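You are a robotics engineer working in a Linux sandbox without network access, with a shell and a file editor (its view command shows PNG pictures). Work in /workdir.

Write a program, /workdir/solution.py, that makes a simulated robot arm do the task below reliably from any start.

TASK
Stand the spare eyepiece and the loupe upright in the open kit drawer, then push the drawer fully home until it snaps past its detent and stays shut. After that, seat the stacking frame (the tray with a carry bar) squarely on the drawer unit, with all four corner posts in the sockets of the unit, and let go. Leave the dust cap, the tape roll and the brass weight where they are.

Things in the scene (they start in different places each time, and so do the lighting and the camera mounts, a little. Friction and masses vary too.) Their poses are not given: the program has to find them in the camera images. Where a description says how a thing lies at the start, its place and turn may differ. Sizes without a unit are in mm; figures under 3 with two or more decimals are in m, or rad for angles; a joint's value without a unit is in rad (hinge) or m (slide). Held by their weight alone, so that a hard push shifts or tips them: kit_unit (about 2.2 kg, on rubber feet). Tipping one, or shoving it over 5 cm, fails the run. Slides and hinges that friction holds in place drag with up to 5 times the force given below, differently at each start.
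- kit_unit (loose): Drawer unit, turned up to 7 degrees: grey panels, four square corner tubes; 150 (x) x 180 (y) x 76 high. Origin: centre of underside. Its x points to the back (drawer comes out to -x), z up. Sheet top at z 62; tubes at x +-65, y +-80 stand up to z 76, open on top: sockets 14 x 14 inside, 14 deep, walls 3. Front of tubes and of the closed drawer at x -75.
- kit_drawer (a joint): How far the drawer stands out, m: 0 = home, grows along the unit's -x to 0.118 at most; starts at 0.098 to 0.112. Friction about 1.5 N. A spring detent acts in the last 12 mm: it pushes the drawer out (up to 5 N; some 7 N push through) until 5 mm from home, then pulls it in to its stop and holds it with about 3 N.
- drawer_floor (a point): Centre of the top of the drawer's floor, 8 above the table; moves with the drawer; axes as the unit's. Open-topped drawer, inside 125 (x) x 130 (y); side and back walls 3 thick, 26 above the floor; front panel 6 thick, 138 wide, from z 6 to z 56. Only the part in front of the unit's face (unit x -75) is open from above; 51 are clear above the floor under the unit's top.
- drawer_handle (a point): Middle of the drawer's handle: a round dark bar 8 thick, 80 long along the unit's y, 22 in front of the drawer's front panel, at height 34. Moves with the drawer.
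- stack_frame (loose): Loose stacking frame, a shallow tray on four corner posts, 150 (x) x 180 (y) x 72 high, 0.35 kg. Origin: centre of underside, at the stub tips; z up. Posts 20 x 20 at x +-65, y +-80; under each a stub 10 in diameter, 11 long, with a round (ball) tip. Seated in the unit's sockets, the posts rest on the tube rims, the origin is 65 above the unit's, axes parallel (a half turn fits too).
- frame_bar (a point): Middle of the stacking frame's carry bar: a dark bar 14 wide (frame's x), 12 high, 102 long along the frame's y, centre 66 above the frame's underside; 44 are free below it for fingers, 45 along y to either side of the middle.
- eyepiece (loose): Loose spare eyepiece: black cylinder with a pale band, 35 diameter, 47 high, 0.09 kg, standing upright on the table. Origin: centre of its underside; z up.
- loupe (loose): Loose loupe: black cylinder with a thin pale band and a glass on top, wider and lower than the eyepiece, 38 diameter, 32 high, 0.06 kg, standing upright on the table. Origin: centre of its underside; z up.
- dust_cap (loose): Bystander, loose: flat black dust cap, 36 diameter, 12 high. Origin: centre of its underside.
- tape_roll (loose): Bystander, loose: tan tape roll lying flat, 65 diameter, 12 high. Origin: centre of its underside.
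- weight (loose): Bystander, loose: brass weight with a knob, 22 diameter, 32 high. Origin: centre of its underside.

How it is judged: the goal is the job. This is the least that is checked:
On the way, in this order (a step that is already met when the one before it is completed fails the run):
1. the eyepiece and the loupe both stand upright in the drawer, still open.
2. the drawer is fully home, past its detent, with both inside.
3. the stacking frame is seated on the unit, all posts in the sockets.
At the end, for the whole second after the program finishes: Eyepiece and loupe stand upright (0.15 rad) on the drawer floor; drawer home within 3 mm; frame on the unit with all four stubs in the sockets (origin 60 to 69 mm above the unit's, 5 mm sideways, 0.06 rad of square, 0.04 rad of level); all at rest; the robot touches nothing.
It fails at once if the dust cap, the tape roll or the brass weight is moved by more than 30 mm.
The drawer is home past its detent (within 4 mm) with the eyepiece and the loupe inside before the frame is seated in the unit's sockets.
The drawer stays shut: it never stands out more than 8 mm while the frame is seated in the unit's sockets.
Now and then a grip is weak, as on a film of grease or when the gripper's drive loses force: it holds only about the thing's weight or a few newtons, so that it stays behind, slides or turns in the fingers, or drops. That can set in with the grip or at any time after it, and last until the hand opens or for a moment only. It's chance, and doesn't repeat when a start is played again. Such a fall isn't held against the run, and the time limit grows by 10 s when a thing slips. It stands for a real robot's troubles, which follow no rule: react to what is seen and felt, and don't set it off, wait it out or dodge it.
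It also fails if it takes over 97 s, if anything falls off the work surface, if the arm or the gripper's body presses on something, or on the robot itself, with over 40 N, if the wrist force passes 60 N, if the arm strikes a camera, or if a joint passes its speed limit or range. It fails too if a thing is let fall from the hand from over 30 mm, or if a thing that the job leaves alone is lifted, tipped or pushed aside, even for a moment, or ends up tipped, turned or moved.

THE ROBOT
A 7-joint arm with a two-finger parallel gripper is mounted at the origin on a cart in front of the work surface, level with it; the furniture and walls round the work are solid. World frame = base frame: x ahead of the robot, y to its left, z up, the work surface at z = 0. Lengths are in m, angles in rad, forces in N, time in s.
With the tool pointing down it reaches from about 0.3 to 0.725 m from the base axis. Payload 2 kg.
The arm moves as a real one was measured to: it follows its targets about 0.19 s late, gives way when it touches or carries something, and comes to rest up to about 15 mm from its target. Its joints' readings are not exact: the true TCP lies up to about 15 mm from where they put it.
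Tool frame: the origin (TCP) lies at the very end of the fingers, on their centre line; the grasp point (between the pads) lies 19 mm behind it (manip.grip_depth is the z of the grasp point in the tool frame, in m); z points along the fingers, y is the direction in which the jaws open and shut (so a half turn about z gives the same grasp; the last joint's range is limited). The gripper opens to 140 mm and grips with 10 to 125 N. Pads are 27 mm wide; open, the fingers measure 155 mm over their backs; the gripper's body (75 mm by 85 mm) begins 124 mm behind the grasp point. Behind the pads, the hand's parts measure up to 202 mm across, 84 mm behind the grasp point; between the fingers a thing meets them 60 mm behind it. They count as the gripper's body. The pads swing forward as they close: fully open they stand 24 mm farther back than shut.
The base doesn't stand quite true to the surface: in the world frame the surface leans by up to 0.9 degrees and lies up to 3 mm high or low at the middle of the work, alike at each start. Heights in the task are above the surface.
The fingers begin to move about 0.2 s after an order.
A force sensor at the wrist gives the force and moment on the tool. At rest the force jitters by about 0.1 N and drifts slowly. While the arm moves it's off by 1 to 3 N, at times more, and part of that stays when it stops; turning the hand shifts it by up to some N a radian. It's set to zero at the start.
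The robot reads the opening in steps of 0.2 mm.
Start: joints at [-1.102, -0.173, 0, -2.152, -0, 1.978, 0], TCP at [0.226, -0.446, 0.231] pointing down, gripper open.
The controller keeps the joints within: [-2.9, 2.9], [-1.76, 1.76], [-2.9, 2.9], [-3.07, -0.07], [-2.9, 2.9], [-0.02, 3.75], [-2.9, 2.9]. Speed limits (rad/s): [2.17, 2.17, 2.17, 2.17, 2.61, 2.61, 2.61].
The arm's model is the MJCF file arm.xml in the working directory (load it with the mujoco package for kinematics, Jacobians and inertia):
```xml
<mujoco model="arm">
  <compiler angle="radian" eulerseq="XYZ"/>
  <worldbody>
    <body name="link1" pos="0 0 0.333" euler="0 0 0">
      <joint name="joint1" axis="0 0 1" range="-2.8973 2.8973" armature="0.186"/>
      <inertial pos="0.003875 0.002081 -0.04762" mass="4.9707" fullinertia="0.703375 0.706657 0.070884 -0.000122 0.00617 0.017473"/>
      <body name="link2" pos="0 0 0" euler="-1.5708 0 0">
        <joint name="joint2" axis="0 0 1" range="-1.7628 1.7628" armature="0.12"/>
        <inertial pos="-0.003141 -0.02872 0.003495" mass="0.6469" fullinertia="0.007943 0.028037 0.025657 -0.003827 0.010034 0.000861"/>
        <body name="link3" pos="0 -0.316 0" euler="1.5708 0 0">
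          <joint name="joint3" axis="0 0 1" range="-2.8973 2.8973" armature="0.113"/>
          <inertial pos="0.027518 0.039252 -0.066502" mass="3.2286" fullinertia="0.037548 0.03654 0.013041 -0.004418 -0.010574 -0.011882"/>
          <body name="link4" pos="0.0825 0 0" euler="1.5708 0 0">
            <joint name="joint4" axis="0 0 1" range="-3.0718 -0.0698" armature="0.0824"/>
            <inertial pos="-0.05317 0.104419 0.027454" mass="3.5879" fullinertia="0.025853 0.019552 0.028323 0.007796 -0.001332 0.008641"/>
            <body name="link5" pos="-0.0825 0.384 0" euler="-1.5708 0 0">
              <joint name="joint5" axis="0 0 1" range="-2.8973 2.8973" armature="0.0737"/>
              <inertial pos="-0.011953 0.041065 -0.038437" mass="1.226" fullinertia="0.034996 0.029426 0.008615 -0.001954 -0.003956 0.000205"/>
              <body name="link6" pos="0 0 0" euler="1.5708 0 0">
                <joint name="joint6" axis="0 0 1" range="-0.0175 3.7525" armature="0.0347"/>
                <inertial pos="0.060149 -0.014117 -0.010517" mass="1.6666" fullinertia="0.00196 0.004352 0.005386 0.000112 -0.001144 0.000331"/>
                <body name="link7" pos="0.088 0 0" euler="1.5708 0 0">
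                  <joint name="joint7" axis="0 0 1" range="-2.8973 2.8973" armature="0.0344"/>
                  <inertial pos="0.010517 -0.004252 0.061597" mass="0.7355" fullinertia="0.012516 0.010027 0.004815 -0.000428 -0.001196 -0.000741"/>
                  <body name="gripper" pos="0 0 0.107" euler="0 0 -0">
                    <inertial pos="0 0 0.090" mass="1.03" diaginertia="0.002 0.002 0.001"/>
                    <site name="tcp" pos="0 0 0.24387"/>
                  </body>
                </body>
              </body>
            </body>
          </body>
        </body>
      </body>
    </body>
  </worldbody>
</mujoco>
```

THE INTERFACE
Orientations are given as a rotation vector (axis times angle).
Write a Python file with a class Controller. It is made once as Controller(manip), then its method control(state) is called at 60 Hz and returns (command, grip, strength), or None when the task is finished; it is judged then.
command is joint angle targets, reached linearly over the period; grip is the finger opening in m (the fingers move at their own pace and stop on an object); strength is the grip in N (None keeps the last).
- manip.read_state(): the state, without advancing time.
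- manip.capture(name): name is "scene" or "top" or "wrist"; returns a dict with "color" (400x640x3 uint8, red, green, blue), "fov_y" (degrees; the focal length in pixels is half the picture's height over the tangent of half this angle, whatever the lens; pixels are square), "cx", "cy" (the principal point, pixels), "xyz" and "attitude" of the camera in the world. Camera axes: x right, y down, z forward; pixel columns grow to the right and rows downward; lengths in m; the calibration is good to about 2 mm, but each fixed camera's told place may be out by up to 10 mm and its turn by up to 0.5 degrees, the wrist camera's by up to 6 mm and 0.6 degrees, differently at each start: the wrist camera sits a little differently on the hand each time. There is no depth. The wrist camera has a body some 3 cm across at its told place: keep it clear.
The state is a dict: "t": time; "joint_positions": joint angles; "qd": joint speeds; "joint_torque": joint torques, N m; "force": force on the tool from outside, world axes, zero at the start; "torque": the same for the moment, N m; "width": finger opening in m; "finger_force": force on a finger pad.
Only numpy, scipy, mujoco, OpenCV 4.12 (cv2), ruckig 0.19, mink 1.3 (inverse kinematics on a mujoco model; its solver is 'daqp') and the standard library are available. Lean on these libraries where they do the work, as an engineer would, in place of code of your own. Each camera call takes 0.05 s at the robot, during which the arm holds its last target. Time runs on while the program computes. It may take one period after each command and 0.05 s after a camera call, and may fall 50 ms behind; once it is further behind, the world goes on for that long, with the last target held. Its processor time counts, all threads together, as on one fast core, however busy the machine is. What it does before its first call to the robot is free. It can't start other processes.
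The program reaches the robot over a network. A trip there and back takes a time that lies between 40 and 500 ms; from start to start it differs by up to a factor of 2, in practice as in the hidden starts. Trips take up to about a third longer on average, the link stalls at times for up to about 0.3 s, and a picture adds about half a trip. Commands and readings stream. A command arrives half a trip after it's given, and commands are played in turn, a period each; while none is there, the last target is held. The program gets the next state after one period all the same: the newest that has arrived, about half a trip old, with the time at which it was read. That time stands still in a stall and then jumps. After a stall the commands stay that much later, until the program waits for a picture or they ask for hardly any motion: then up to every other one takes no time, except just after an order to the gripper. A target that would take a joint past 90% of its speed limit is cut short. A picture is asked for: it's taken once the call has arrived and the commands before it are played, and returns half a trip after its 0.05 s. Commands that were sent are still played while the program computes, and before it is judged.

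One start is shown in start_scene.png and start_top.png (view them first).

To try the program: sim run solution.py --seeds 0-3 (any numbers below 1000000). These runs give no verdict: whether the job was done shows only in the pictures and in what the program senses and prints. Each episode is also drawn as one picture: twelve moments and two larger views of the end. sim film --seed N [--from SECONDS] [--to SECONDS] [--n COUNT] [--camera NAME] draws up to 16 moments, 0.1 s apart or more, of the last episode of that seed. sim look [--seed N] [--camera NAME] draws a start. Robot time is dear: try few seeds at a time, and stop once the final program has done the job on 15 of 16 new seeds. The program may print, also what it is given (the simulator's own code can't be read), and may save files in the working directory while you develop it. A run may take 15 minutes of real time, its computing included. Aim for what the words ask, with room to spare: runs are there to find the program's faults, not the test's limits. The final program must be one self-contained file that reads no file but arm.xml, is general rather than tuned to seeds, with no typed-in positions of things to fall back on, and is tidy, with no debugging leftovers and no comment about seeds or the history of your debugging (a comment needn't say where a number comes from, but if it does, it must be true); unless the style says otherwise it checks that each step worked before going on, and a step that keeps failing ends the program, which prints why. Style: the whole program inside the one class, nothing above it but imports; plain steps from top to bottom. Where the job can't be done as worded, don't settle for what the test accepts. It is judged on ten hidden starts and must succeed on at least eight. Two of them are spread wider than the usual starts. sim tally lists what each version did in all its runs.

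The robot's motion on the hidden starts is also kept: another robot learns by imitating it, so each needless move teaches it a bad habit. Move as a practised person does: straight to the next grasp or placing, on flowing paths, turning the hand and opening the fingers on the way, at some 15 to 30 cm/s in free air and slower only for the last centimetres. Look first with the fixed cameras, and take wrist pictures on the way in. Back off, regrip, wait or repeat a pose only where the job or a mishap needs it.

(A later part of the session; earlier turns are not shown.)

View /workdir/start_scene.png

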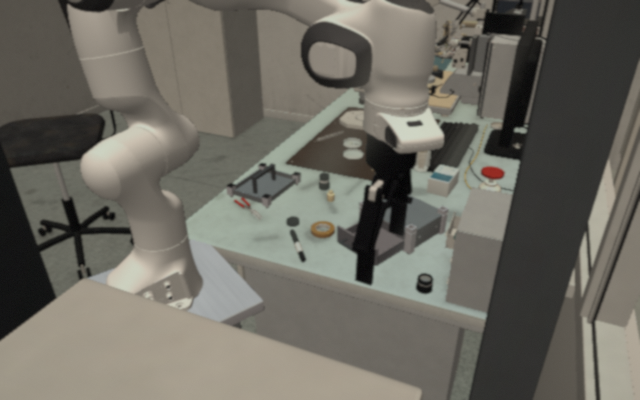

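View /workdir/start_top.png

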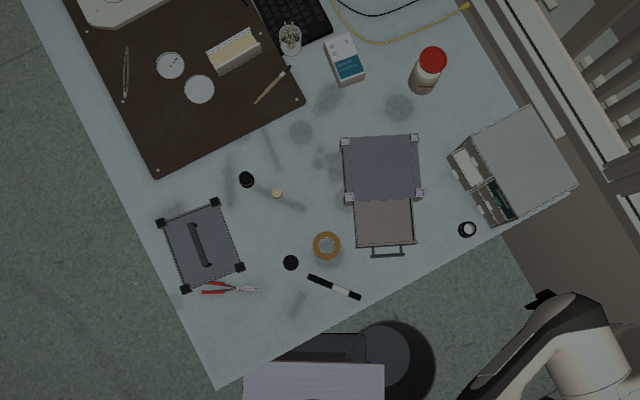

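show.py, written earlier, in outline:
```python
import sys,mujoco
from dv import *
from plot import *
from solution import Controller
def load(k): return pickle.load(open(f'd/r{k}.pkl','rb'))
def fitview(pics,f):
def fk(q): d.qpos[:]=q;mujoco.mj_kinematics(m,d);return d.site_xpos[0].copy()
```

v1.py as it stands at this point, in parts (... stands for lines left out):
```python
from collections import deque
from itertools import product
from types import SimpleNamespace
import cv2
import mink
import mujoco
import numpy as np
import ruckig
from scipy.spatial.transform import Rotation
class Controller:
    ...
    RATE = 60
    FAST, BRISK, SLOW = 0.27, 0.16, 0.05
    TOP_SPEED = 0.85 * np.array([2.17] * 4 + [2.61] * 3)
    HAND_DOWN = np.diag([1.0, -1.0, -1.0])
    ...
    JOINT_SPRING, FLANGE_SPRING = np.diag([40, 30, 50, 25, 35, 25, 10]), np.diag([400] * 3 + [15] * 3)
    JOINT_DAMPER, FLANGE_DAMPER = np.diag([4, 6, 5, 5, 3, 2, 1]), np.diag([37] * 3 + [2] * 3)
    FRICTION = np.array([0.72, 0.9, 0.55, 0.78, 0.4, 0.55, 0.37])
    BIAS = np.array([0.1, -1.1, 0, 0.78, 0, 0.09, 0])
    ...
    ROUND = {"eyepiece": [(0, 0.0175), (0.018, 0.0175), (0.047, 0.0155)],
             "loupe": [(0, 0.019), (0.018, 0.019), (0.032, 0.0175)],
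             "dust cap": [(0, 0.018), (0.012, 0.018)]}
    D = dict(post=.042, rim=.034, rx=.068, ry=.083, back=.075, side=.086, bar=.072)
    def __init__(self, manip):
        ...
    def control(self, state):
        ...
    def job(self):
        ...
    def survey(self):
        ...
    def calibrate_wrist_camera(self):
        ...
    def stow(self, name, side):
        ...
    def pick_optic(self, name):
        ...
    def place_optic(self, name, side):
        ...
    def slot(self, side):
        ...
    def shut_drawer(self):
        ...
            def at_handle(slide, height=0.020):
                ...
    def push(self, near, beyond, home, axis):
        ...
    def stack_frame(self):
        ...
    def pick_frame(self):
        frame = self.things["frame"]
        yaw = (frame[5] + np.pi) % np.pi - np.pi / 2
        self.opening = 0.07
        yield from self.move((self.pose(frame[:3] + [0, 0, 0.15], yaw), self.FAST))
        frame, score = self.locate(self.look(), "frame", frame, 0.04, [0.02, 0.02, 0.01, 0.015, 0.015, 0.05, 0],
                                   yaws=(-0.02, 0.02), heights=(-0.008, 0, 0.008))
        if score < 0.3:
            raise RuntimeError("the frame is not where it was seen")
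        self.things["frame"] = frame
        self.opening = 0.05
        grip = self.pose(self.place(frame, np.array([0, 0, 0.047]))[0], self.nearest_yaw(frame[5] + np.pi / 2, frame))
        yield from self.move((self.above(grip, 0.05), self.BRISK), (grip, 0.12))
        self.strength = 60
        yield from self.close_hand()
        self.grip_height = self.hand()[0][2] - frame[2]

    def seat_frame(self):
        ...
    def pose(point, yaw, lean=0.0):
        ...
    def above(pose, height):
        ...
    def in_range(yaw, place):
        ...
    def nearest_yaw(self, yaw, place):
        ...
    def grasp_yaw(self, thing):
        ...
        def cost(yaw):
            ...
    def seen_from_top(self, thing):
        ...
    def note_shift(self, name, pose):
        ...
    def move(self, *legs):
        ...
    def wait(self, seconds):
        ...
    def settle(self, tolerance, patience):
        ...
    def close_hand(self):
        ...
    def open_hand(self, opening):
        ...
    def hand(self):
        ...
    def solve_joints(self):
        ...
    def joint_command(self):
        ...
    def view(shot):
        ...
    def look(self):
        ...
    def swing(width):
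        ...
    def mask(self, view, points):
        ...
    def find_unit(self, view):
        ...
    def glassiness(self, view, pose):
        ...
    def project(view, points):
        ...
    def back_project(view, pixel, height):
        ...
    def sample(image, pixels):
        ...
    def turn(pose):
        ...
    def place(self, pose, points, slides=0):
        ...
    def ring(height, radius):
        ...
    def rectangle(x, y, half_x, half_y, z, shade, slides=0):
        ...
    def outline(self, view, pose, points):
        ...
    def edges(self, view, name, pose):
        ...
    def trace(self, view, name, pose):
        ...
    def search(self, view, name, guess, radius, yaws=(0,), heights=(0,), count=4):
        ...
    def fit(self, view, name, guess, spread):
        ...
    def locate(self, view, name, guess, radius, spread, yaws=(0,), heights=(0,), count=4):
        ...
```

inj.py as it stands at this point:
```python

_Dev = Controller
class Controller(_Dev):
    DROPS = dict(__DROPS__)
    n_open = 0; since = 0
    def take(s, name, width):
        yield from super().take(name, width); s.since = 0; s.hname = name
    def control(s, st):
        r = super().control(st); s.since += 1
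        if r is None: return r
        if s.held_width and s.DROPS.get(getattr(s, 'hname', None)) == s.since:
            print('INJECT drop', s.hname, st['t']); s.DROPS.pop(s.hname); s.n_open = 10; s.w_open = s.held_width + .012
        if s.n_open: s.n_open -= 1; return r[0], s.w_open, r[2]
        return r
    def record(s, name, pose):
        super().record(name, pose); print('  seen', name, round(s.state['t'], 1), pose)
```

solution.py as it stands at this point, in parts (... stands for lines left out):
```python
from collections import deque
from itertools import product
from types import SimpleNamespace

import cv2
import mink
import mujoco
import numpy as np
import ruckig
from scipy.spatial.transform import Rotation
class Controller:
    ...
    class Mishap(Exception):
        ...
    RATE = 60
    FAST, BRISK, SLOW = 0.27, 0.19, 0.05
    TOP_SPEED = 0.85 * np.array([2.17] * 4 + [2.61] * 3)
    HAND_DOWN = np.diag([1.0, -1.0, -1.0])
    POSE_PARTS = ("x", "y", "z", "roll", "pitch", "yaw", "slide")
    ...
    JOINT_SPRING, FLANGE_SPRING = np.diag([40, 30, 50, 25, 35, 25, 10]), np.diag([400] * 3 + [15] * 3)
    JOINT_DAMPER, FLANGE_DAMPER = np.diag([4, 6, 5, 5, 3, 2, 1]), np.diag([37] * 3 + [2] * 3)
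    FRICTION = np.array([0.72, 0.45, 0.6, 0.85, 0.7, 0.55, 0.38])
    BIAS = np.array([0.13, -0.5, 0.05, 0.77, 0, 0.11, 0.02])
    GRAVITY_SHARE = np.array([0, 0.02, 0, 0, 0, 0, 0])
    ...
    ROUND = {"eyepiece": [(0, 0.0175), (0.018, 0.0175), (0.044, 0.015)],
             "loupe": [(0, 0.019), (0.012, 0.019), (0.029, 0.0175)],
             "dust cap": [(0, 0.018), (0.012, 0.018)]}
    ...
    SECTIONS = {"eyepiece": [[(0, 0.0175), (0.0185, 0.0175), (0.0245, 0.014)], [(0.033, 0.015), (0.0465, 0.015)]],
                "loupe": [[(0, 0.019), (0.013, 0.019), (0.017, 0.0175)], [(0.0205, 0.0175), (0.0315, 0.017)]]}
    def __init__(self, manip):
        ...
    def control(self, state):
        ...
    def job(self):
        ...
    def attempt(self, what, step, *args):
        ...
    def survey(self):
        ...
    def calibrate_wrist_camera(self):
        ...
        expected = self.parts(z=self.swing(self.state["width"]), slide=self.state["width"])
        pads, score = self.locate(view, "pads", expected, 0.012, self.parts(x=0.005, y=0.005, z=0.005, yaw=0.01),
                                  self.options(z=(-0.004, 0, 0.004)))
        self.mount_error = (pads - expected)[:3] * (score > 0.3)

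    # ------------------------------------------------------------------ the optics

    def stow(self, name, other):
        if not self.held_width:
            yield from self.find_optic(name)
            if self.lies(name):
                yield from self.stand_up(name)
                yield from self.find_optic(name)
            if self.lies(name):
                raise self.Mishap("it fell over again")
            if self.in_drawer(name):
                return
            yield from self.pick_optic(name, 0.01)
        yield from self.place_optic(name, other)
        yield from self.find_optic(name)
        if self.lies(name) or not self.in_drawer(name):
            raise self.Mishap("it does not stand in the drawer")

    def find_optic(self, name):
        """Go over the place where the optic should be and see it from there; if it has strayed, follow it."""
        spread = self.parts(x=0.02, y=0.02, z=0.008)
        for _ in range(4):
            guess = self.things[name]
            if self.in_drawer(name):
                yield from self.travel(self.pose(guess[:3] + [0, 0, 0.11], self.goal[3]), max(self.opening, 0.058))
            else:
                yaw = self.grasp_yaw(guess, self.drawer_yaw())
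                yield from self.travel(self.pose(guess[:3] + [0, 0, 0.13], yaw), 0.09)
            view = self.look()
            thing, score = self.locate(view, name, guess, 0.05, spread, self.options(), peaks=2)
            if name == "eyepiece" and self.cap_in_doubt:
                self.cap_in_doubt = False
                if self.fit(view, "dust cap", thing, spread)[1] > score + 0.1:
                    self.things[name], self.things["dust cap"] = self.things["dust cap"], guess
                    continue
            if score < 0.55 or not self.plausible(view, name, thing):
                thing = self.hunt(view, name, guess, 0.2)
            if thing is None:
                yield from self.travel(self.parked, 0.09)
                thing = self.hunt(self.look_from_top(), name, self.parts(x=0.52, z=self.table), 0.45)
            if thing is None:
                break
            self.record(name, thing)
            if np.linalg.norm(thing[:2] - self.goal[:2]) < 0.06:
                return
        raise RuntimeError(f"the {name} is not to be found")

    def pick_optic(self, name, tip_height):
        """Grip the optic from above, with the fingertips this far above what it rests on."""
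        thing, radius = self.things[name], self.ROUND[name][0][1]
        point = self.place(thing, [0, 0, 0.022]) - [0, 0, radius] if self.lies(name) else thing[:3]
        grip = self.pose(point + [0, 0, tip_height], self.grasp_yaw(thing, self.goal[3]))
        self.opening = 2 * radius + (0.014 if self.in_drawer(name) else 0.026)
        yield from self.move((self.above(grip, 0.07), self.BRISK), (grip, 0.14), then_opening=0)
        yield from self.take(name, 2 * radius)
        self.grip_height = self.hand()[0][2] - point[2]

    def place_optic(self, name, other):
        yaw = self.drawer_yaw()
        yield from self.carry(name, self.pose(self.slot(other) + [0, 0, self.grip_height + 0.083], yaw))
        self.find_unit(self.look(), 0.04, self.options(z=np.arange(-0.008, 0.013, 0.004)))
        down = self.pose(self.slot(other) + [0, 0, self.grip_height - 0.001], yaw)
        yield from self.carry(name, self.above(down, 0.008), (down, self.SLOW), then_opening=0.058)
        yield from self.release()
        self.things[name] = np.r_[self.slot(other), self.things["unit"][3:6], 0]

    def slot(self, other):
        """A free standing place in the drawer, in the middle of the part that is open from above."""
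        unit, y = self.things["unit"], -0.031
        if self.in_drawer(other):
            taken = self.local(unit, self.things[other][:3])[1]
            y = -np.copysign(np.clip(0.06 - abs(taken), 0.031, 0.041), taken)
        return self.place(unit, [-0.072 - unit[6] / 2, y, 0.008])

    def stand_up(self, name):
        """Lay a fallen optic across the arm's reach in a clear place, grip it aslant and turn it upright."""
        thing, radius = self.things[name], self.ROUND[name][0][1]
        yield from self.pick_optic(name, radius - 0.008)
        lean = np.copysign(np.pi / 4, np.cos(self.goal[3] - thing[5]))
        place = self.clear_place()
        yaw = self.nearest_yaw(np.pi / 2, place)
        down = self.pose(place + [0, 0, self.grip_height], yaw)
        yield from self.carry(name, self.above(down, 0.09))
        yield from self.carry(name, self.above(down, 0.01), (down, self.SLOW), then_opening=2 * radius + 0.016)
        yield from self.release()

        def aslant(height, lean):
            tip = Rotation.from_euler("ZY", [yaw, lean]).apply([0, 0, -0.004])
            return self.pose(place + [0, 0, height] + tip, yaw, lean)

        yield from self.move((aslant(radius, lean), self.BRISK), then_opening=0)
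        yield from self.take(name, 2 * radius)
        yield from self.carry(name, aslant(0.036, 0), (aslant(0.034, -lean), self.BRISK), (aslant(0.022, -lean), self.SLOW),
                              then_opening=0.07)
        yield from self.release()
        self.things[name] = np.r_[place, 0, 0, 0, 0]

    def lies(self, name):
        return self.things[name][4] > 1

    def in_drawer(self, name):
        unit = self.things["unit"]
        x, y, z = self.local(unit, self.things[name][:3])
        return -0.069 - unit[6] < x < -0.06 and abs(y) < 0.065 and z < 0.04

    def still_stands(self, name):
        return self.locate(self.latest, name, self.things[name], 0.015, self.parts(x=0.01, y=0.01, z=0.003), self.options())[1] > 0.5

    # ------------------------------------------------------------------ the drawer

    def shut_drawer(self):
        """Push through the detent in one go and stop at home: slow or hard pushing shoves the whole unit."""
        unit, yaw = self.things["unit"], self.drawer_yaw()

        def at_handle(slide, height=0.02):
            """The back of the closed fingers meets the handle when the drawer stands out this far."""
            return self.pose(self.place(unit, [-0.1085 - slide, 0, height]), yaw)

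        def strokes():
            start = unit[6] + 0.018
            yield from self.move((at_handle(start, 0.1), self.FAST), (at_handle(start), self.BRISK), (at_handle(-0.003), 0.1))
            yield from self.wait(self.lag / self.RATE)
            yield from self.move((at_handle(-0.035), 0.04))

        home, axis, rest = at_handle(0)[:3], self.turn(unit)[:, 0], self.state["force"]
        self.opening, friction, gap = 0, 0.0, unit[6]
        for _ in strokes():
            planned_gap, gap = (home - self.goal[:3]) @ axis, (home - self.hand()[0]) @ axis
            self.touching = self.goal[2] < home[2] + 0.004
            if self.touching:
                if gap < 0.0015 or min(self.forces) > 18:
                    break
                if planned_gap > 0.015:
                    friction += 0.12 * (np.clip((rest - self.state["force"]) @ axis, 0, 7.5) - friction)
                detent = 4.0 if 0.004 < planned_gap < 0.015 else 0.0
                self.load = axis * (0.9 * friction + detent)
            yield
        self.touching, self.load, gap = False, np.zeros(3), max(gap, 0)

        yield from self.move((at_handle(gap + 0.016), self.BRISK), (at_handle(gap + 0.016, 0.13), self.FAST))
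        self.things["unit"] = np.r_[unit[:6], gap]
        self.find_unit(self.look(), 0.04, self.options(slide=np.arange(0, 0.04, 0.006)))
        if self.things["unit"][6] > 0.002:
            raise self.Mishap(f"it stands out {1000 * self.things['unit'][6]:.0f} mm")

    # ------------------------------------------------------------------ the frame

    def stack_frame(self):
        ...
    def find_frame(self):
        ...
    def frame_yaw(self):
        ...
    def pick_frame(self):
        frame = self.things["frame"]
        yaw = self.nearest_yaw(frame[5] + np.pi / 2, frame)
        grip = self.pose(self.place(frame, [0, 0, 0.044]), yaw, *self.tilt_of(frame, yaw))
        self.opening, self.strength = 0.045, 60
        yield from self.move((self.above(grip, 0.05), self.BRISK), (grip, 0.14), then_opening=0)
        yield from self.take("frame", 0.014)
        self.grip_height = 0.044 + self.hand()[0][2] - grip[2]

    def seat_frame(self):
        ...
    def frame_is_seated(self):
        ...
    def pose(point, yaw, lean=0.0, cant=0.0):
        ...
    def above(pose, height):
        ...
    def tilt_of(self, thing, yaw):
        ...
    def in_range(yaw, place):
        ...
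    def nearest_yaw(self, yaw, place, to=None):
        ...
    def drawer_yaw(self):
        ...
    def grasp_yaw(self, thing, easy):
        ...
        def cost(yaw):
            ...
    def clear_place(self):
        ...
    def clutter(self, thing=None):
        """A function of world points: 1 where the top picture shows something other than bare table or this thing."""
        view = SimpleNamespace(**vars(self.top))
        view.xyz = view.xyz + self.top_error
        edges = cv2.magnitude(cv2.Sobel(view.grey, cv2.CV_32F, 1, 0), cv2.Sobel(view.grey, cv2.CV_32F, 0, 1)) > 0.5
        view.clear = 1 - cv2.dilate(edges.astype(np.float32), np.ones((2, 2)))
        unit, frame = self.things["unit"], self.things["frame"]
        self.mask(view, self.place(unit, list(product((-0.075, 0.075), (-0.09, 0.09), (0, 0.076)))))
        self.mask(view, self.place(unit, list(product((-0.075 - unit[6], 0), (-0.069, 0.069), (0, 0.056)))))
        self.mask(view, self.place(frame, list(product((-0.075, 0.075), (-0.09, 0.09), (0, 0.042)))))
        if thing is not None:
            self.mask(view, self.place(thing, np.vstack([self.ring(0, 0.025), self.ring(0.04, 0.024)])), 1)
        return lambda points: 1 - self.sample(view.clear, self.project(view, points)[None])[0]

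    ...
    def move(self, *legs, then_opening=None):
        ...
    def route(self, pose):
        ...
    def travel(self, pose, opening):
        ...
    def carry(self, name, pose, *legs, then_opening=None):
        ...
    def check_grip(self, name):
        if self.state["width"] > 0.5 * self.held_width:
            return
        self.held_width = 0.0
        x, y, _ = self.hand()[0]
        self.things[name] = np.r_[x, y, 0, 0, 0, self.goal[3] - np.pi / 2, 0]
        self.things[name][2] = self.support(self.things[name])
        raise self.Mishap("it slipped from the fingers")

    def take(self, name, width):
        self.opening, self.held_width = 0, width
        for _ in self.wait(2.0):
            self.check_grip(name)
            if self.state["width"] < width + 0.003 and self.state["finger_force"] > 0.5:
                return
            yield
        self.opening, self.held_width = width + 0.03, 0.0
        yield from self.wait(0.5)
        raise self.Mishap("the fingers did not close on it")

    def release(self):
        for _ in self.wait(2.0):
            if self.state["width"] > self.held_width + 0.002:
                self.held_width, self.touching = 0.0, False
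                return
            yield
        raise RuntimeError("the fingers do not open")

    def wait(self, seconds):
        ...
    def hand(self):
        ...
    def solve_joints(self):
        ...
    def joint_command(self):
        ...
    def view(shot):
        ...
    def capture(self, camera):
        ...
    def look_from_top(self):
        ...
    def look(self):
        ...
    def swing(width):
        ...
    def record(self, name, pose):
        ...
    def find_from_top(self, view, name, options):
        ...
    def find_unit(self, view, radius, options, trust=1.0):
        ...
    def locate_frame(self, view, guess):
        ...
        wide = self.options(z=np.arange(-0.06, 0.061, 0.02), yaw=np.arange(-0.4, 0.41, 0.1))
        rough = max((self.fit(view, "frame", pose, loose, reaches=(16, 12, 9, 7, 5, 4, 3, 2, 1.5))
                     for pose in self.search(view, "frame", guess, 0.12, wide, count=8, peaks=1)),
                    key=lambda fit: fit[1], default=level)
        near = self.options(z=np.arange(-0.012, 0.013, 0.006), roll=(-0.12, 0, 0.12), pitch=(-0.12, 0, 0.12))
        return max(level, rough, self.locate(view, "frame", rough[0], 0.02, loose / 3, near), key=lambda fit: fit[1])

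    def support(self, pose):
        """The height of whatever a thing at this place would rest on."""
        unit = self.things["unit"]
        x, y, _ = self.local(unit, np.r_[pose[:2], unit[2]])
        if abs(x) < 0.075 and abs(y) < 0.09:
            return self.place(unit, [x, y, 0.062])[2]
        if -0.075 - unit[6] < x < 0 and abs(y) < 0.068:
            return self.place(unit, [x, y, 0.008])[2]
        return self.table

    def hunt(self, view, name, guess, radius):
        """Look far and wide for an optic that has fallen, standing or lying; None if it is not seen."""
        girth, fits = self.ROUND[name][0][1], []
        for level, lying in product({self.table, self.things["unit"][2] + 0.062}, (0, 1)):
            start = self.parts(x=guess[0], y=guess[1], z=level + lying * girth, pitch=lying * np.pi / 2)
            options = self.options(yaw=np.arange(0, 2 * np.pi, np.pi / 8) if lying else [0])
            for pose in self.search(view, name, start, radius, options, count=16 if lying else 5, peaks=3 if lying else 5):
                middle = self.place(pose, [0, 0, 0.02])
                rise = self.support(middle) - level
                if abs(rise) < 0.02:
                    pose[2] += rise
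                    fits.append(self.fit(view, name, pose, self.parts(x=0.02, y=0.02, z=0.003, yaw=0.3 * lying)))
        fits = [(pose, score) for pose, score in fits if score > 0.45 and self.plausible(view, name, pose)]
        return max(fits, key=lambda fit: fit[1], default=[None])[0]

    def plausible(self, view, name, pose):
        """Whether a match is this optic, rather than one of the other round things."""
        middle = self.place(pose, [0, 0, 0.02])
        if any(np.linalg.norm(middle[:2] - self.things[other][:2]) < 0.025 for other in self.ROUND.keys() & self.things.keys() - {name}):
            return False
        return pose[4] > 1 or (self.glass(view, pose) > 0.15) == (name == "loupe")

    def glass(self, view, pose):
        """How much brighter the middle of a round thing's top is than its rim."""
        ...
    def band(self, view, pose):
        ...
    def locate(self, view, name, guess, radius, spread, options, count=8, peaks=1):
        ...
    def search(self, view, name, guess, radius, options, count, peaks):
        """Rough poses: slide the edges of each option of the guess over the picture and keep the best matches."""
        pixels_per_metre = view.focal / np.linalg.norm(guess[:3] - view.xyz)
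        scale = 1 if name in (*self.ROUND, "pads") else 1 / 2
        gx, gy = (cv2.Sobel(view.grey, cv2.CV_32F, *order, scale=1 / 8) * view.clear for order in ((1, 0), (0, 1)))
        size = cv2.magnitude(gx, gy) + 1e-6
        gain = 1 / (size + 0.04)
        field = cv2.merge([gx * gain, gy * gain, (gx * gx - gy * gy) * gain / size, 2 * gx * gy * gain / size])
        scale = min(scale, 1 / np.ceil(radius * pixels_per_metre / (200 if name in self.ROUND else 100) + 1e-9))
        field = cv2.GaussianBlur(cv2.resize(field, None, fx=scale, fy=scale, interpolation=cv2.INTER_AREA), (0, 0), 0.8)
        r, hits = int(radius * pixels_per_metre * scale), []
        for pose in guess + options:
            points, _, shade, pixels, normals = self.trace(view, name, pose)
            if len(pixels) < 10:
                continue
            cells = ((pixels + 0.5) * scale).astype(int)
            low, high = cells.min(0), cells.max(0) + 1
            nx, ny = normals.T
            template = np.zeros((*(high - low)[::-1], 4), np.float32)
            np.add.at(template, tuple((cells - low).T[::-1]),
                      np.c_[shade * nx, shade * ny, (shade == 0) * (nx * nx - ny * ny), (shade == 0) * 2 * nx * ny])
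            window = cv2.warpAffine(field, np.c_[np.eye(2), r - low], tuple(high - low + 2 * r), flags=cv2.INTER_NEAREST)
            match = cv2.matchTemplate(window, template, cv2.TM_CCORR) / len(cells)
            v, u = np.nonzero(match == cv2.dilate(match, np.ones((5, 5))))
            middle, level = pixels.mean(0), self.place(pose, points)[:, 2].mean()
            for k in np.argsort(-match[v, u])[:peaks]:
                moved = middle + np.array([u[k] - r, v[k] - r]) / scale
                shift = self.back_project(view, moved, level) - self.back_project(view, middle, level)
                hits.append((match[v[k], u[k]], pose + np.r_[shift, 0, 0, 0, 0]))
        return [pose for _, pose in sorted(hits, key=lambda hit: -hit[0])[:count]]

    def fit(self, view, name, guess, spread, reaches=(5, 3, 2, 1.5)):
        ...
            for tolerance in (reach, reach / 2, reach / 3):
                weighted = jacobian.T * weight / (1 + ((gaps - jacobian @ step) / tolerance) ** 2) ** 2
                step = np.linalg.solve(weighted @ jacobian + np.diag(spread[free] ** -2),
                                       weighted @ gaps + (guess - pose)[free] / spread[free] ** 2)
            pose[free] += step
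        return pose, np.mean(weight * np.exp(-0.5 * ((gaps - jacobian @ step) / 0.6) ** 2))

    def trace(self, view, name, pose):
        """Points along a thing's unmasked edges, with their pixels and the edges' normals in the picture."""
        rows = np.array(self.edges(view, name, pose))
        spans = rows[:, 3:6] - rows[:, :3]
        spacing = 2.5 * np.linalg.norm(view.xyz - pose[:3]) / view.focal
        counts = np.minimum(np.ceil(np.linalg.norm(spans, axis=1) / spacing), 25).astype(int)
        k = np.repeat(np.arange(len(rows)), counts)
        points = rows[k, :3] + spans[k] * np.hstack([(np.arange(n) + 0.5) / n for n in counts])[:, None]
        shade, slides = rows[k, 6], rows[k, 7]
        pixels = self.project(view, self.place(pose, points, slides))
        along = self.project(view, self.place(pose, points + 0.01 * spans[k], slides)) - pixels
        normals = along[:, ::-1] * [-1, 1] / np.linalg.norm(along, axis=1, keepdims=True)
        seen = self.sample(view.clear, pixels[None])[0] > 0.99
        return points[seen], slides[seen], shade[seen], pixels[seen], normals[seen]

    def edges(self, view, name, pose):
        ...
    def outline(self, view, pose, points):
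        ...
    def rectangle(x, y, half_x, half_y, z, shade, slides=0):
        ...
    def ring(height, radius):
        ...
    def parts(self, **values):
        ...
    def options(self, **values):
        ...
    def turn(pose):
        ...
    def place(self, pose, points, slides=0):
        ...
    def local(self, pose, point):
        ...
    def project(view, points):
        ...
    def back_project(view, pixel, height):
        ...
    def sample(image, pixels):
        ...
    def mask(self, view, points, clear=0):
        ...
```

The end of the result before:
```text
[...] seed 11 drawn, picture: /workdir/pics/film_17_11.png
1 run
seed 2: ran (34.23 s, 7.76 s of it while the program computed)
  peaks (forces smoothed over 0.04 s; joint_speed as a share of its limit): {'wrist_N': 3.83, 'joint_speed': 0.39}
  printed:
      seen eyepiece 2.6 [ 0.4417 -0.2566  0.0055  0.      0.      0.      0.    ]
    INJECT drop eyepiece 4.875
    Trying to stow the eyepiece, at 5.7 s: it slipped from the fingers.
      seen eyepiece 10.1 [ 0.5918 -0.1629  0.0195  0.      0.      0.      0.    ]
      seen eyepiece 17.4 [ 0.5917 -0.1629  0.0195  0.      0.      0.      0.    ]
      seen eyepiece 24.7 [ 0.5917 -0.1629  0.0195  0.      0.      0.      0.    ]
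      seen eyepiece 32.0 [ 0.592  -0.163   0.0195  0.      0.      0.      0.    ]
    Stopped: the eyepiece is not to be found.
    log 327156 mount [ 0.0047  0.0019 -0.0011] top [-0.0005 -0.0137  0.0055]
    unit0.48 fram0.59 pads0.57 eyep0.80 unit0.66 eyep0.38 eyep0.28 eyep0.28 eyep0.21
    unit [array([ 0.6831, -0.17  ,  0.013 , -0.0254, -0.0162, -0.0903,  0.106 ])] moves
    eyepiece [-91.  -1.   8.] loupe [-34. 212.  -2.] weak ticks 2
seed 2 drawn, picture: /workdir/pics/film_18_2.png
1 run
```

```bash
cd /workdir; cp d/r314606.pkl d/rdropB.pkl; cp d/r327156.pkl d/rdropC.pkl; python - <<'E'
from show import *
r=[]
for k in('dropB','dropC'):
    log,pics,fits=load(k);r.append(np.hstack([pics[i]['color'][...,::-1] for i in(3,4,6)]))
cv2.imwrite('m.png',np.vstack(r))
E
```

View /workdir/m.png

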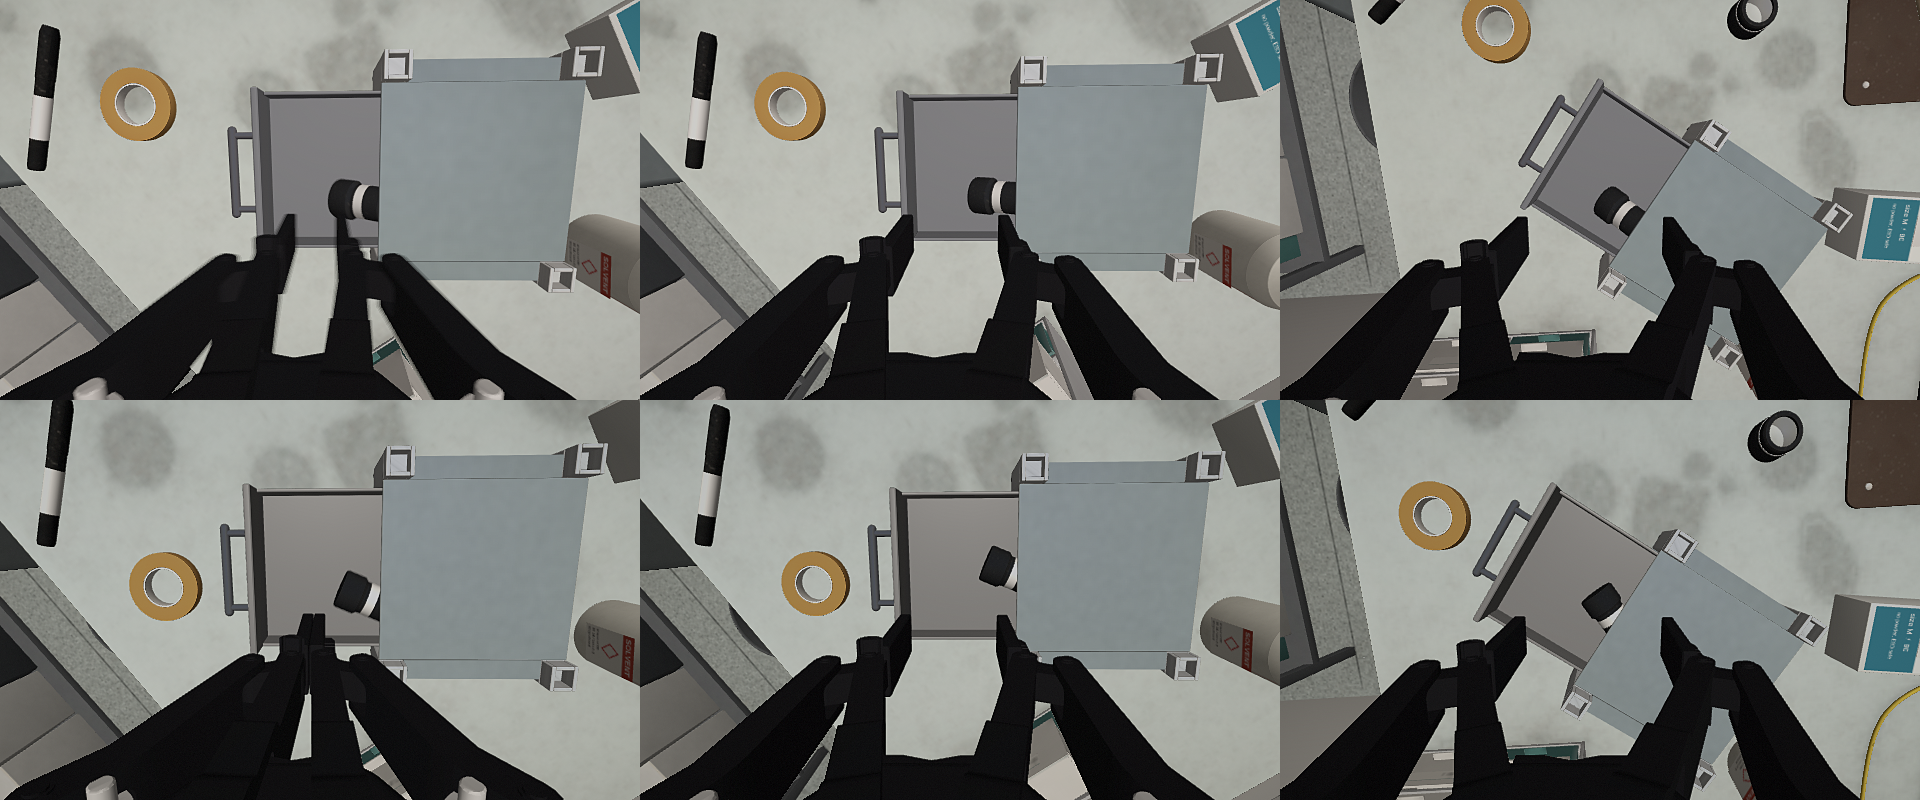

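```bash
cd /workdir; cat > ed.py <<'E'
s=open('solution.py').read()
def rep(a,b):
    global s
    assert s.count(a)>=1,a
    s=s.replace(a,b)
def block(a,b,new):
    global s
    i=s.index(a);j=s.index(b,i);s=s[:i]+new+s[j:]
def save(): open('solution.py','w').write(s)
E
python - <<'E'
from ed import *
block("    def stow(self","    def find_optic",'''    def stow(self, name, other):
        if not self.held_width:
            yield from self.find_optic(name)
            yield from self.stand_up(name)
            if self.in_drawer(name):
                return
            thing = self.things[name]
            grip = self.pose(thing[:3] + [0, 0, 0.01], self.grasp_yaw(thing, self.goal[3]))
            yield from self.pick(name, grip, self.girth(name), 0.026)
            self.grip_height = self.hand()[0][2] - thing[2]
        yield from self.place_optic(name, other)
        yield from self.find_optic(name)
        if self.lies(name) or not self.in_drawer(name):
            raise self.Mishap("it does not stand in the drawer")

''')
block("    def pick_optic","    def place_optic",'')
rep('''        self.find_unit(self.look(), 0.04, self.options(z=np.arange(-0.008, 0.013, 0.004)))
''','''        self.find_unit(self.look(), 0.04, self.options(z=np.arange(-0.008, 0.013, 0.004)))
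        self.check_grip(name)
''')
block("    def stand_up","    def lies",'''    def stand_up(self, name):
        """If the optic has fallen over, lay it across the arm's reach in a clear place and turn it upright there."""
        for _ in range(4):
            if not self.lies(name):
                return
            thing, place = self.things[name], self.clear_place()
            if np.linalg.norm(self.middle(thing)[:2] - place[:2]) < 0.02 and abs(np.cos(thing[5])) < 0.35:
                yield from self.turn_upright(name)
            else:
                yield from self.lay_out(name, place)
            yield from self.find_optic(name)
        if self.lies(name):
            raise RuntimeError(f"the {name} keeps falling over")

    def lay_out(self, name, place):
        thing, radius = self.things[name], self.girth(name) / 2
        grip, width = self.lying_grip(name)
        yield from self.pick(name, grip, width, 0.012)
        if self.in_drawer(name):
            unit = self.things["unit"]
            under_top = max(self.local(unit, self.middle(thing))[0] + 0.11, 0)
            yield from self.carry(name, self.pose(grip[:3] - under_top * self.turn(unit)[:, 0] + [0, 0, 0.004], grip[3]))
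        yaw = self.nearest_yaw(grip[3] + np.pi / 2 - thing[5], place)
        offset = Rotation.from_euler("z", yaw - grip[3]).apply(grip[:3] - self.middle(thing))
        down = self.pose(place + [0, 0, radius] + offset, yaw)
        yield from self.carry(name, self.above(down, 0.095))
        yield from self.carry(name, self.above(down, 0.01), (down, self.SLOW), then_opening=width + 0.024)
        yield from self.release()
        self.things[name] = np.r_[place + [0, 0, radius], 0, np.pi / 2, thing[5] + yaw - grip[3], 0]
        self.things[name][:3] += self.things[name][:3] - self.middle(self.things[name])

    def lying_grip(self, name):
        """A grip from above and its width: across the optic's middle, or as near that as the drawer's walls allow."""
        thing, unit, girth = self.things[name], self.things["unit"], self.girth(name)
        length = self.SECTIONS[name][-1][-1][0]
        grips = [(abs(along - 0.022) + 0.03 * abs(skew), along, 0, skew, girth)
                 for along, skew in product(np.arange(0, length, 0.002), np.arange(-0.45, 0.46, 0.15))]
        grips += [(0.05 + abs(aside), length / 2, aside, np.pi / 2, length) for aside in np.arange(-0.016, 0.017, 0.004)]
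        for _, along, aside, skew, width in sorted(grips):
            grip = self.pose(self.place(thing, [0.008, aside, along]), self.nearest_yaw(thing[5] + skew, thing))
            pads = self.place(np.r_[grip[:3], 0, 0, grip[3], 0],
                              list(product((-0.0135, 0.0135), (-width / 2 - 0.0135, width / 2 + 0.0135), [0])))
            x, y, _ = self.local(unit, pads).T
            if not self.in_drawer(name) or (x.min() > -0.067 - unit[6] and x.max() < -0.077 and abs(y).max() < 0.063):
                return grip, width
        raise RuntimeError(f"the {name} lies in the drawer where the fingers cannot get at it")

    def turn_upright(self, name):
        """Grip the lying optic aslant from its top end, then lean the hand as far the other way."""
        thing = self.things[name]
        yaw, middle = self.nearest_yaw(thing[5], thing), self.middle(thing)
        lean, foot = np.copysign(np.pi / 4, np.cos(yaw - thing[5])), middle - [0, 0, self.girth(name) / 2]

        def aslant(point, lean):
            return self.pose(point + Rotation.from_euler("ZY", [yaw, lean]).apply([0, 0, -0.004]), yaw, lean)

        yield from self.pick(name, aslant(middle, lean), self.girth(name), 0.026)
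        yield from self.carry(name, aslant(foot + [0, 0, 0.04], 0), (aslant(foot + [0, 0, 0.034], -lean), self.BRISK),
                              (aslant(foot + [0, 0, 0.022], -lean), self.SLOW), then_opening=0.07)
        yield from self.release()
        self.things[name] = np.r_[foot, 0, 0, 0, 0]

    def girth(self, name):
        return 2 * self.ROUND[name][0][1]

    def middle(self, optic):
        return self.place(optic, [0, 0, 0.022])

''')
rep("x, y, z = self.local(unit, self.things[name][:3])\n        return -0.069 - unit[6] < x < -0.06 and abs(y) < 0.065 and z < 0.04","x, y, z = self.local(unit, self.middle(self.things[name]))\n        return -0.069 - unit[6] < x < -0.05 and abs(y) < 0.065 and z < 0.05")
block("        self.opening, self.strength = 0.045, 60","        self.grip_height = 0.044",'''        self.strength = 60
        yield from self.pick("frame", grip, 0.014, 0.03)
''')
block("    def take(self","    def release",'''    def pick(self, name, grip, width, play):
        """Come down on a thing of this width with so much play between the fingers, and close them on it."""
        self.opening = width + play
        yield from self.move((self.above(grip, 0.065), self.BRISK), (grip, 0.14), then_opening=0)
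        self.held_width = width
        for _ in self.wait(2.0):
            self.check_grip(name)
            if self.state["width"] < width + 0.004 and self.state["finger_force"] > 0.5:
                return
            yield
        self.opening, self.held_width = width + play, 0.0
        yield from self.wait(0.5)
        raise self.Mishap("the fingers did not close on it")

''')
block("    def hunt(","    def plausible",'''    def hunt(self, view, name, guess, radius):
        """Look far and wide for an optic that has fallen, standing or lying; None if it is not seen."""
        unit, fits = self.things["unit"], []
        below = self.copy(view)
        self.mask(below, self.place(unit, list(product((-0.077, 0.075), (-0.086, 0.086), [0.062]))))
        for (sight, level), lying in product(((below, self.table + 0.004), (view, unit[2] + 0.062)), (0, 1)):
            start = self.parts(x=guess[0], y=guess[1], z=level + lying * self.girth(name) / 2, pitch=lying * np.pi / 2)
            options = self.options(yaw=np.arange(0, 2 * np.pi, np.pi / 8) if lying else [0])
            for pose in self.search(sight, name, start, radius, options, count=16 if lying else 5, peaks=5):
                rise = self.support(self.middle(pose)) - level
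                if abs(rise) < 0.02:
                    spread = self.parts(x=0.02, y=0.02, z=0.003, yaw=0.3 * lying)
                    pose, score = self.fit(sight, name, pose + self.parts(z=rise), spread)
                    seen = len(self.trace(sight, name, pose)[0]) / len(self.trace(sight, name, pose, masked=False)[0])
                    fits.append((pose, score * min(seen / 0.55, 1)))
        fits = [(pose, score) for pose, score in fits if score > 0.42 and self.plausible(view, name, pose)]
        return max(fits, key=lambda fit: fit[1], default=[None])[0]

''')
rep('''        middle = self.place(pose, [0, 0, 0.02])
        if any(np.linalg.norm(middle[:2] - self.things[other][:2]) < 0.025 for other in self.ROUND.keys() & self.things.keys() - {name}):
''','''        others = [thing for other, thing in self.things.items() if other in self.ROUND and other != name]
        if any(np.linalg.norm(self.middle(pose)[:2] - other[:2]) < 0.025 for other in others):
''')
rep("def trace(self, view, name, pose):","def trace(self, view, name, pose, masked=True):")
rep("        seen = self.sample(view.clear, pixels[None])[0] > 0.99\n","        seen = self.sample(view.clear, pixels[None])[0] > 0.99 if masked else slice(None)\n")
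rep('''            points, _, shade, pixels, normals = self.trace(view, name, pose)
            if len(pixels) < 10:
                continue
''','''            points, _, shade, pixels, normals = self.trace(view, name, pose, masked=False)
''')
rep('''        view = SimpleNamespace(**vars(self.top))
        view.xyz = view.xyz + self.top_error
''','''        view = self.copy(self.top)
        view.xyz += self.top_error
''')
rep("self.copy(","deepcopy(")
rep("from itertools","from copy import deepcopy\nfrom itertools")
rep('''    def support(self, pose):
        """The height of whatever a thing at this place would rest on."""
        unit = self.things["unit"]
        x, y, _ = self.local(unit, np.r_[pose[:2], unit[2]])''','''    def support(self, point):
        """The height of whatever a thing at this place would rest on."""
        unit = self.things["unit"]
        x, y, _ = self.local(unit, np.r_[point[:2], unit[2]])''')
rep('''        x, y, _ = self.hand()[0]
        self.things[name] = np.r_[x, y, 0, 0, 0, self.goal[3] - np.pi / 2, 0]
        self.things[name][2] = self.support(self.things[name])
''','''        tcp = self.hand()[0]
        self.things[name] = self.parts(x=tcp[0], y=tcp[1], z=self.support(tcp), yaw=self.goal[3] - np.pi / 2)
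''')
rep('''                rise = self.support(self.middle(pose)) - level
''','''                rise = self.support(self.middle(pose), below_top=sight is below) - level
''')
rep("def support(self, point):","def support(self, point, below_top=False):")
rep("        if abs(x) < 0.075 and abs(y) < 0.09:\n","        if abs(x) < 0.075 and abs(y) < 0.09 and not below_top:\n")
rep('''        scale = 1 if name in (*self.ROUND, "pads") else 1 / 2
''','''        scale = 1 / 2 if name in ("unit", "frame") or radius * pixels_per_metre > 200 else 1
''')
block("        scale = min(scale, 1 / np.ceil","        field = cv2.GaussianBlur(cv2.resize","")
save()
E
sed -i 's/def take(s, name, width):/def pick(s, name, *a):/; s/super().take(name, width)/super().pick(name, *a)/' inj.py
cat > t.py <<'E'
from show import *
from types import SimpleNamespace
ims=[]
for k in('dropB','dropC'):
    log,pics,fits=load(k)
    c=Controller(SimpleNamespace(read_state=lambda:pics[0]['st'],capture=lambda n:pics[0]));t=time.process_time();c.survey();print(time.process_time()-t);c.record('eyepiece',fits[3]['pose']);c.things['unit']=fits[4]['pose']
    for f in fits[5:7]+[None]:
        if f: v=fitview(pics,f);t=time.process_time();p=c.hunt(v,'eyepiece',f['guess'],.2)
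        else: v=c.view(pics[5]);v.xyz+=c.top_error;t=time.process_time();p=c.hunt(v,'eyepiece',c.parts(x=.52),.45)
        print(p,time.process_time()-t)
        if p is None: continue
        c.things['eyepiece']=p
        if c.lies('eyepiece'):
            try: g,w=c.lying_grip('eyepiece');print('  ',c.local(c.things['unit'],g[:3]),g[3]-p[5],w)
            except RuntimeError as e:print(e)
        ims.append(draw(c,v,[('eyepiece',p)],3,(250,100,450,260)))
cv2.imwrite('m.png',np.vstack([np.hstack((ims+[ims[0]*0]*6)[i:i+3]) for i in(0,3)]))
E
python t.py
```

View /workdir/m.png

```text
0.476198114
None 0.6400214160000002
[ 0.5863 -0.1693  0.0383  0.      1.5708  6.0912  0.    ] 0.9417907629999998
   [-0.0939 -0.0255  0.0181] -6.283185307179586 0.035
[ 0.5855 -0.1705  0.0377  0.      1.5708  6.1184  0.    ] 0.6402410459999999
   [-0.0925 -0.0265  0.0174] -6.283185307179586 0.035
0.46699948000000013
[ 0.584  -0.1561  0.0363  0.      1.5708  5.7976  0.    ] 0.6055985929999999
   [-0.0979  0.0037  0.0171] -6.133185307179587 0.035
[ 0.5851 -0.1557  0.0364  0.      1.5708  5.7898  0.    ] 0.5944280169999994
   [-0.0987  0.005   0.0172] -6.133185307179587 0.035
[ 0.582  -0.1584  0.0372  0.      1.5708  5.8212  0.    ] 0.9152664320000001
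   [-0.1015  0.002   0.018 ] -6.283185307179586 0.035
```

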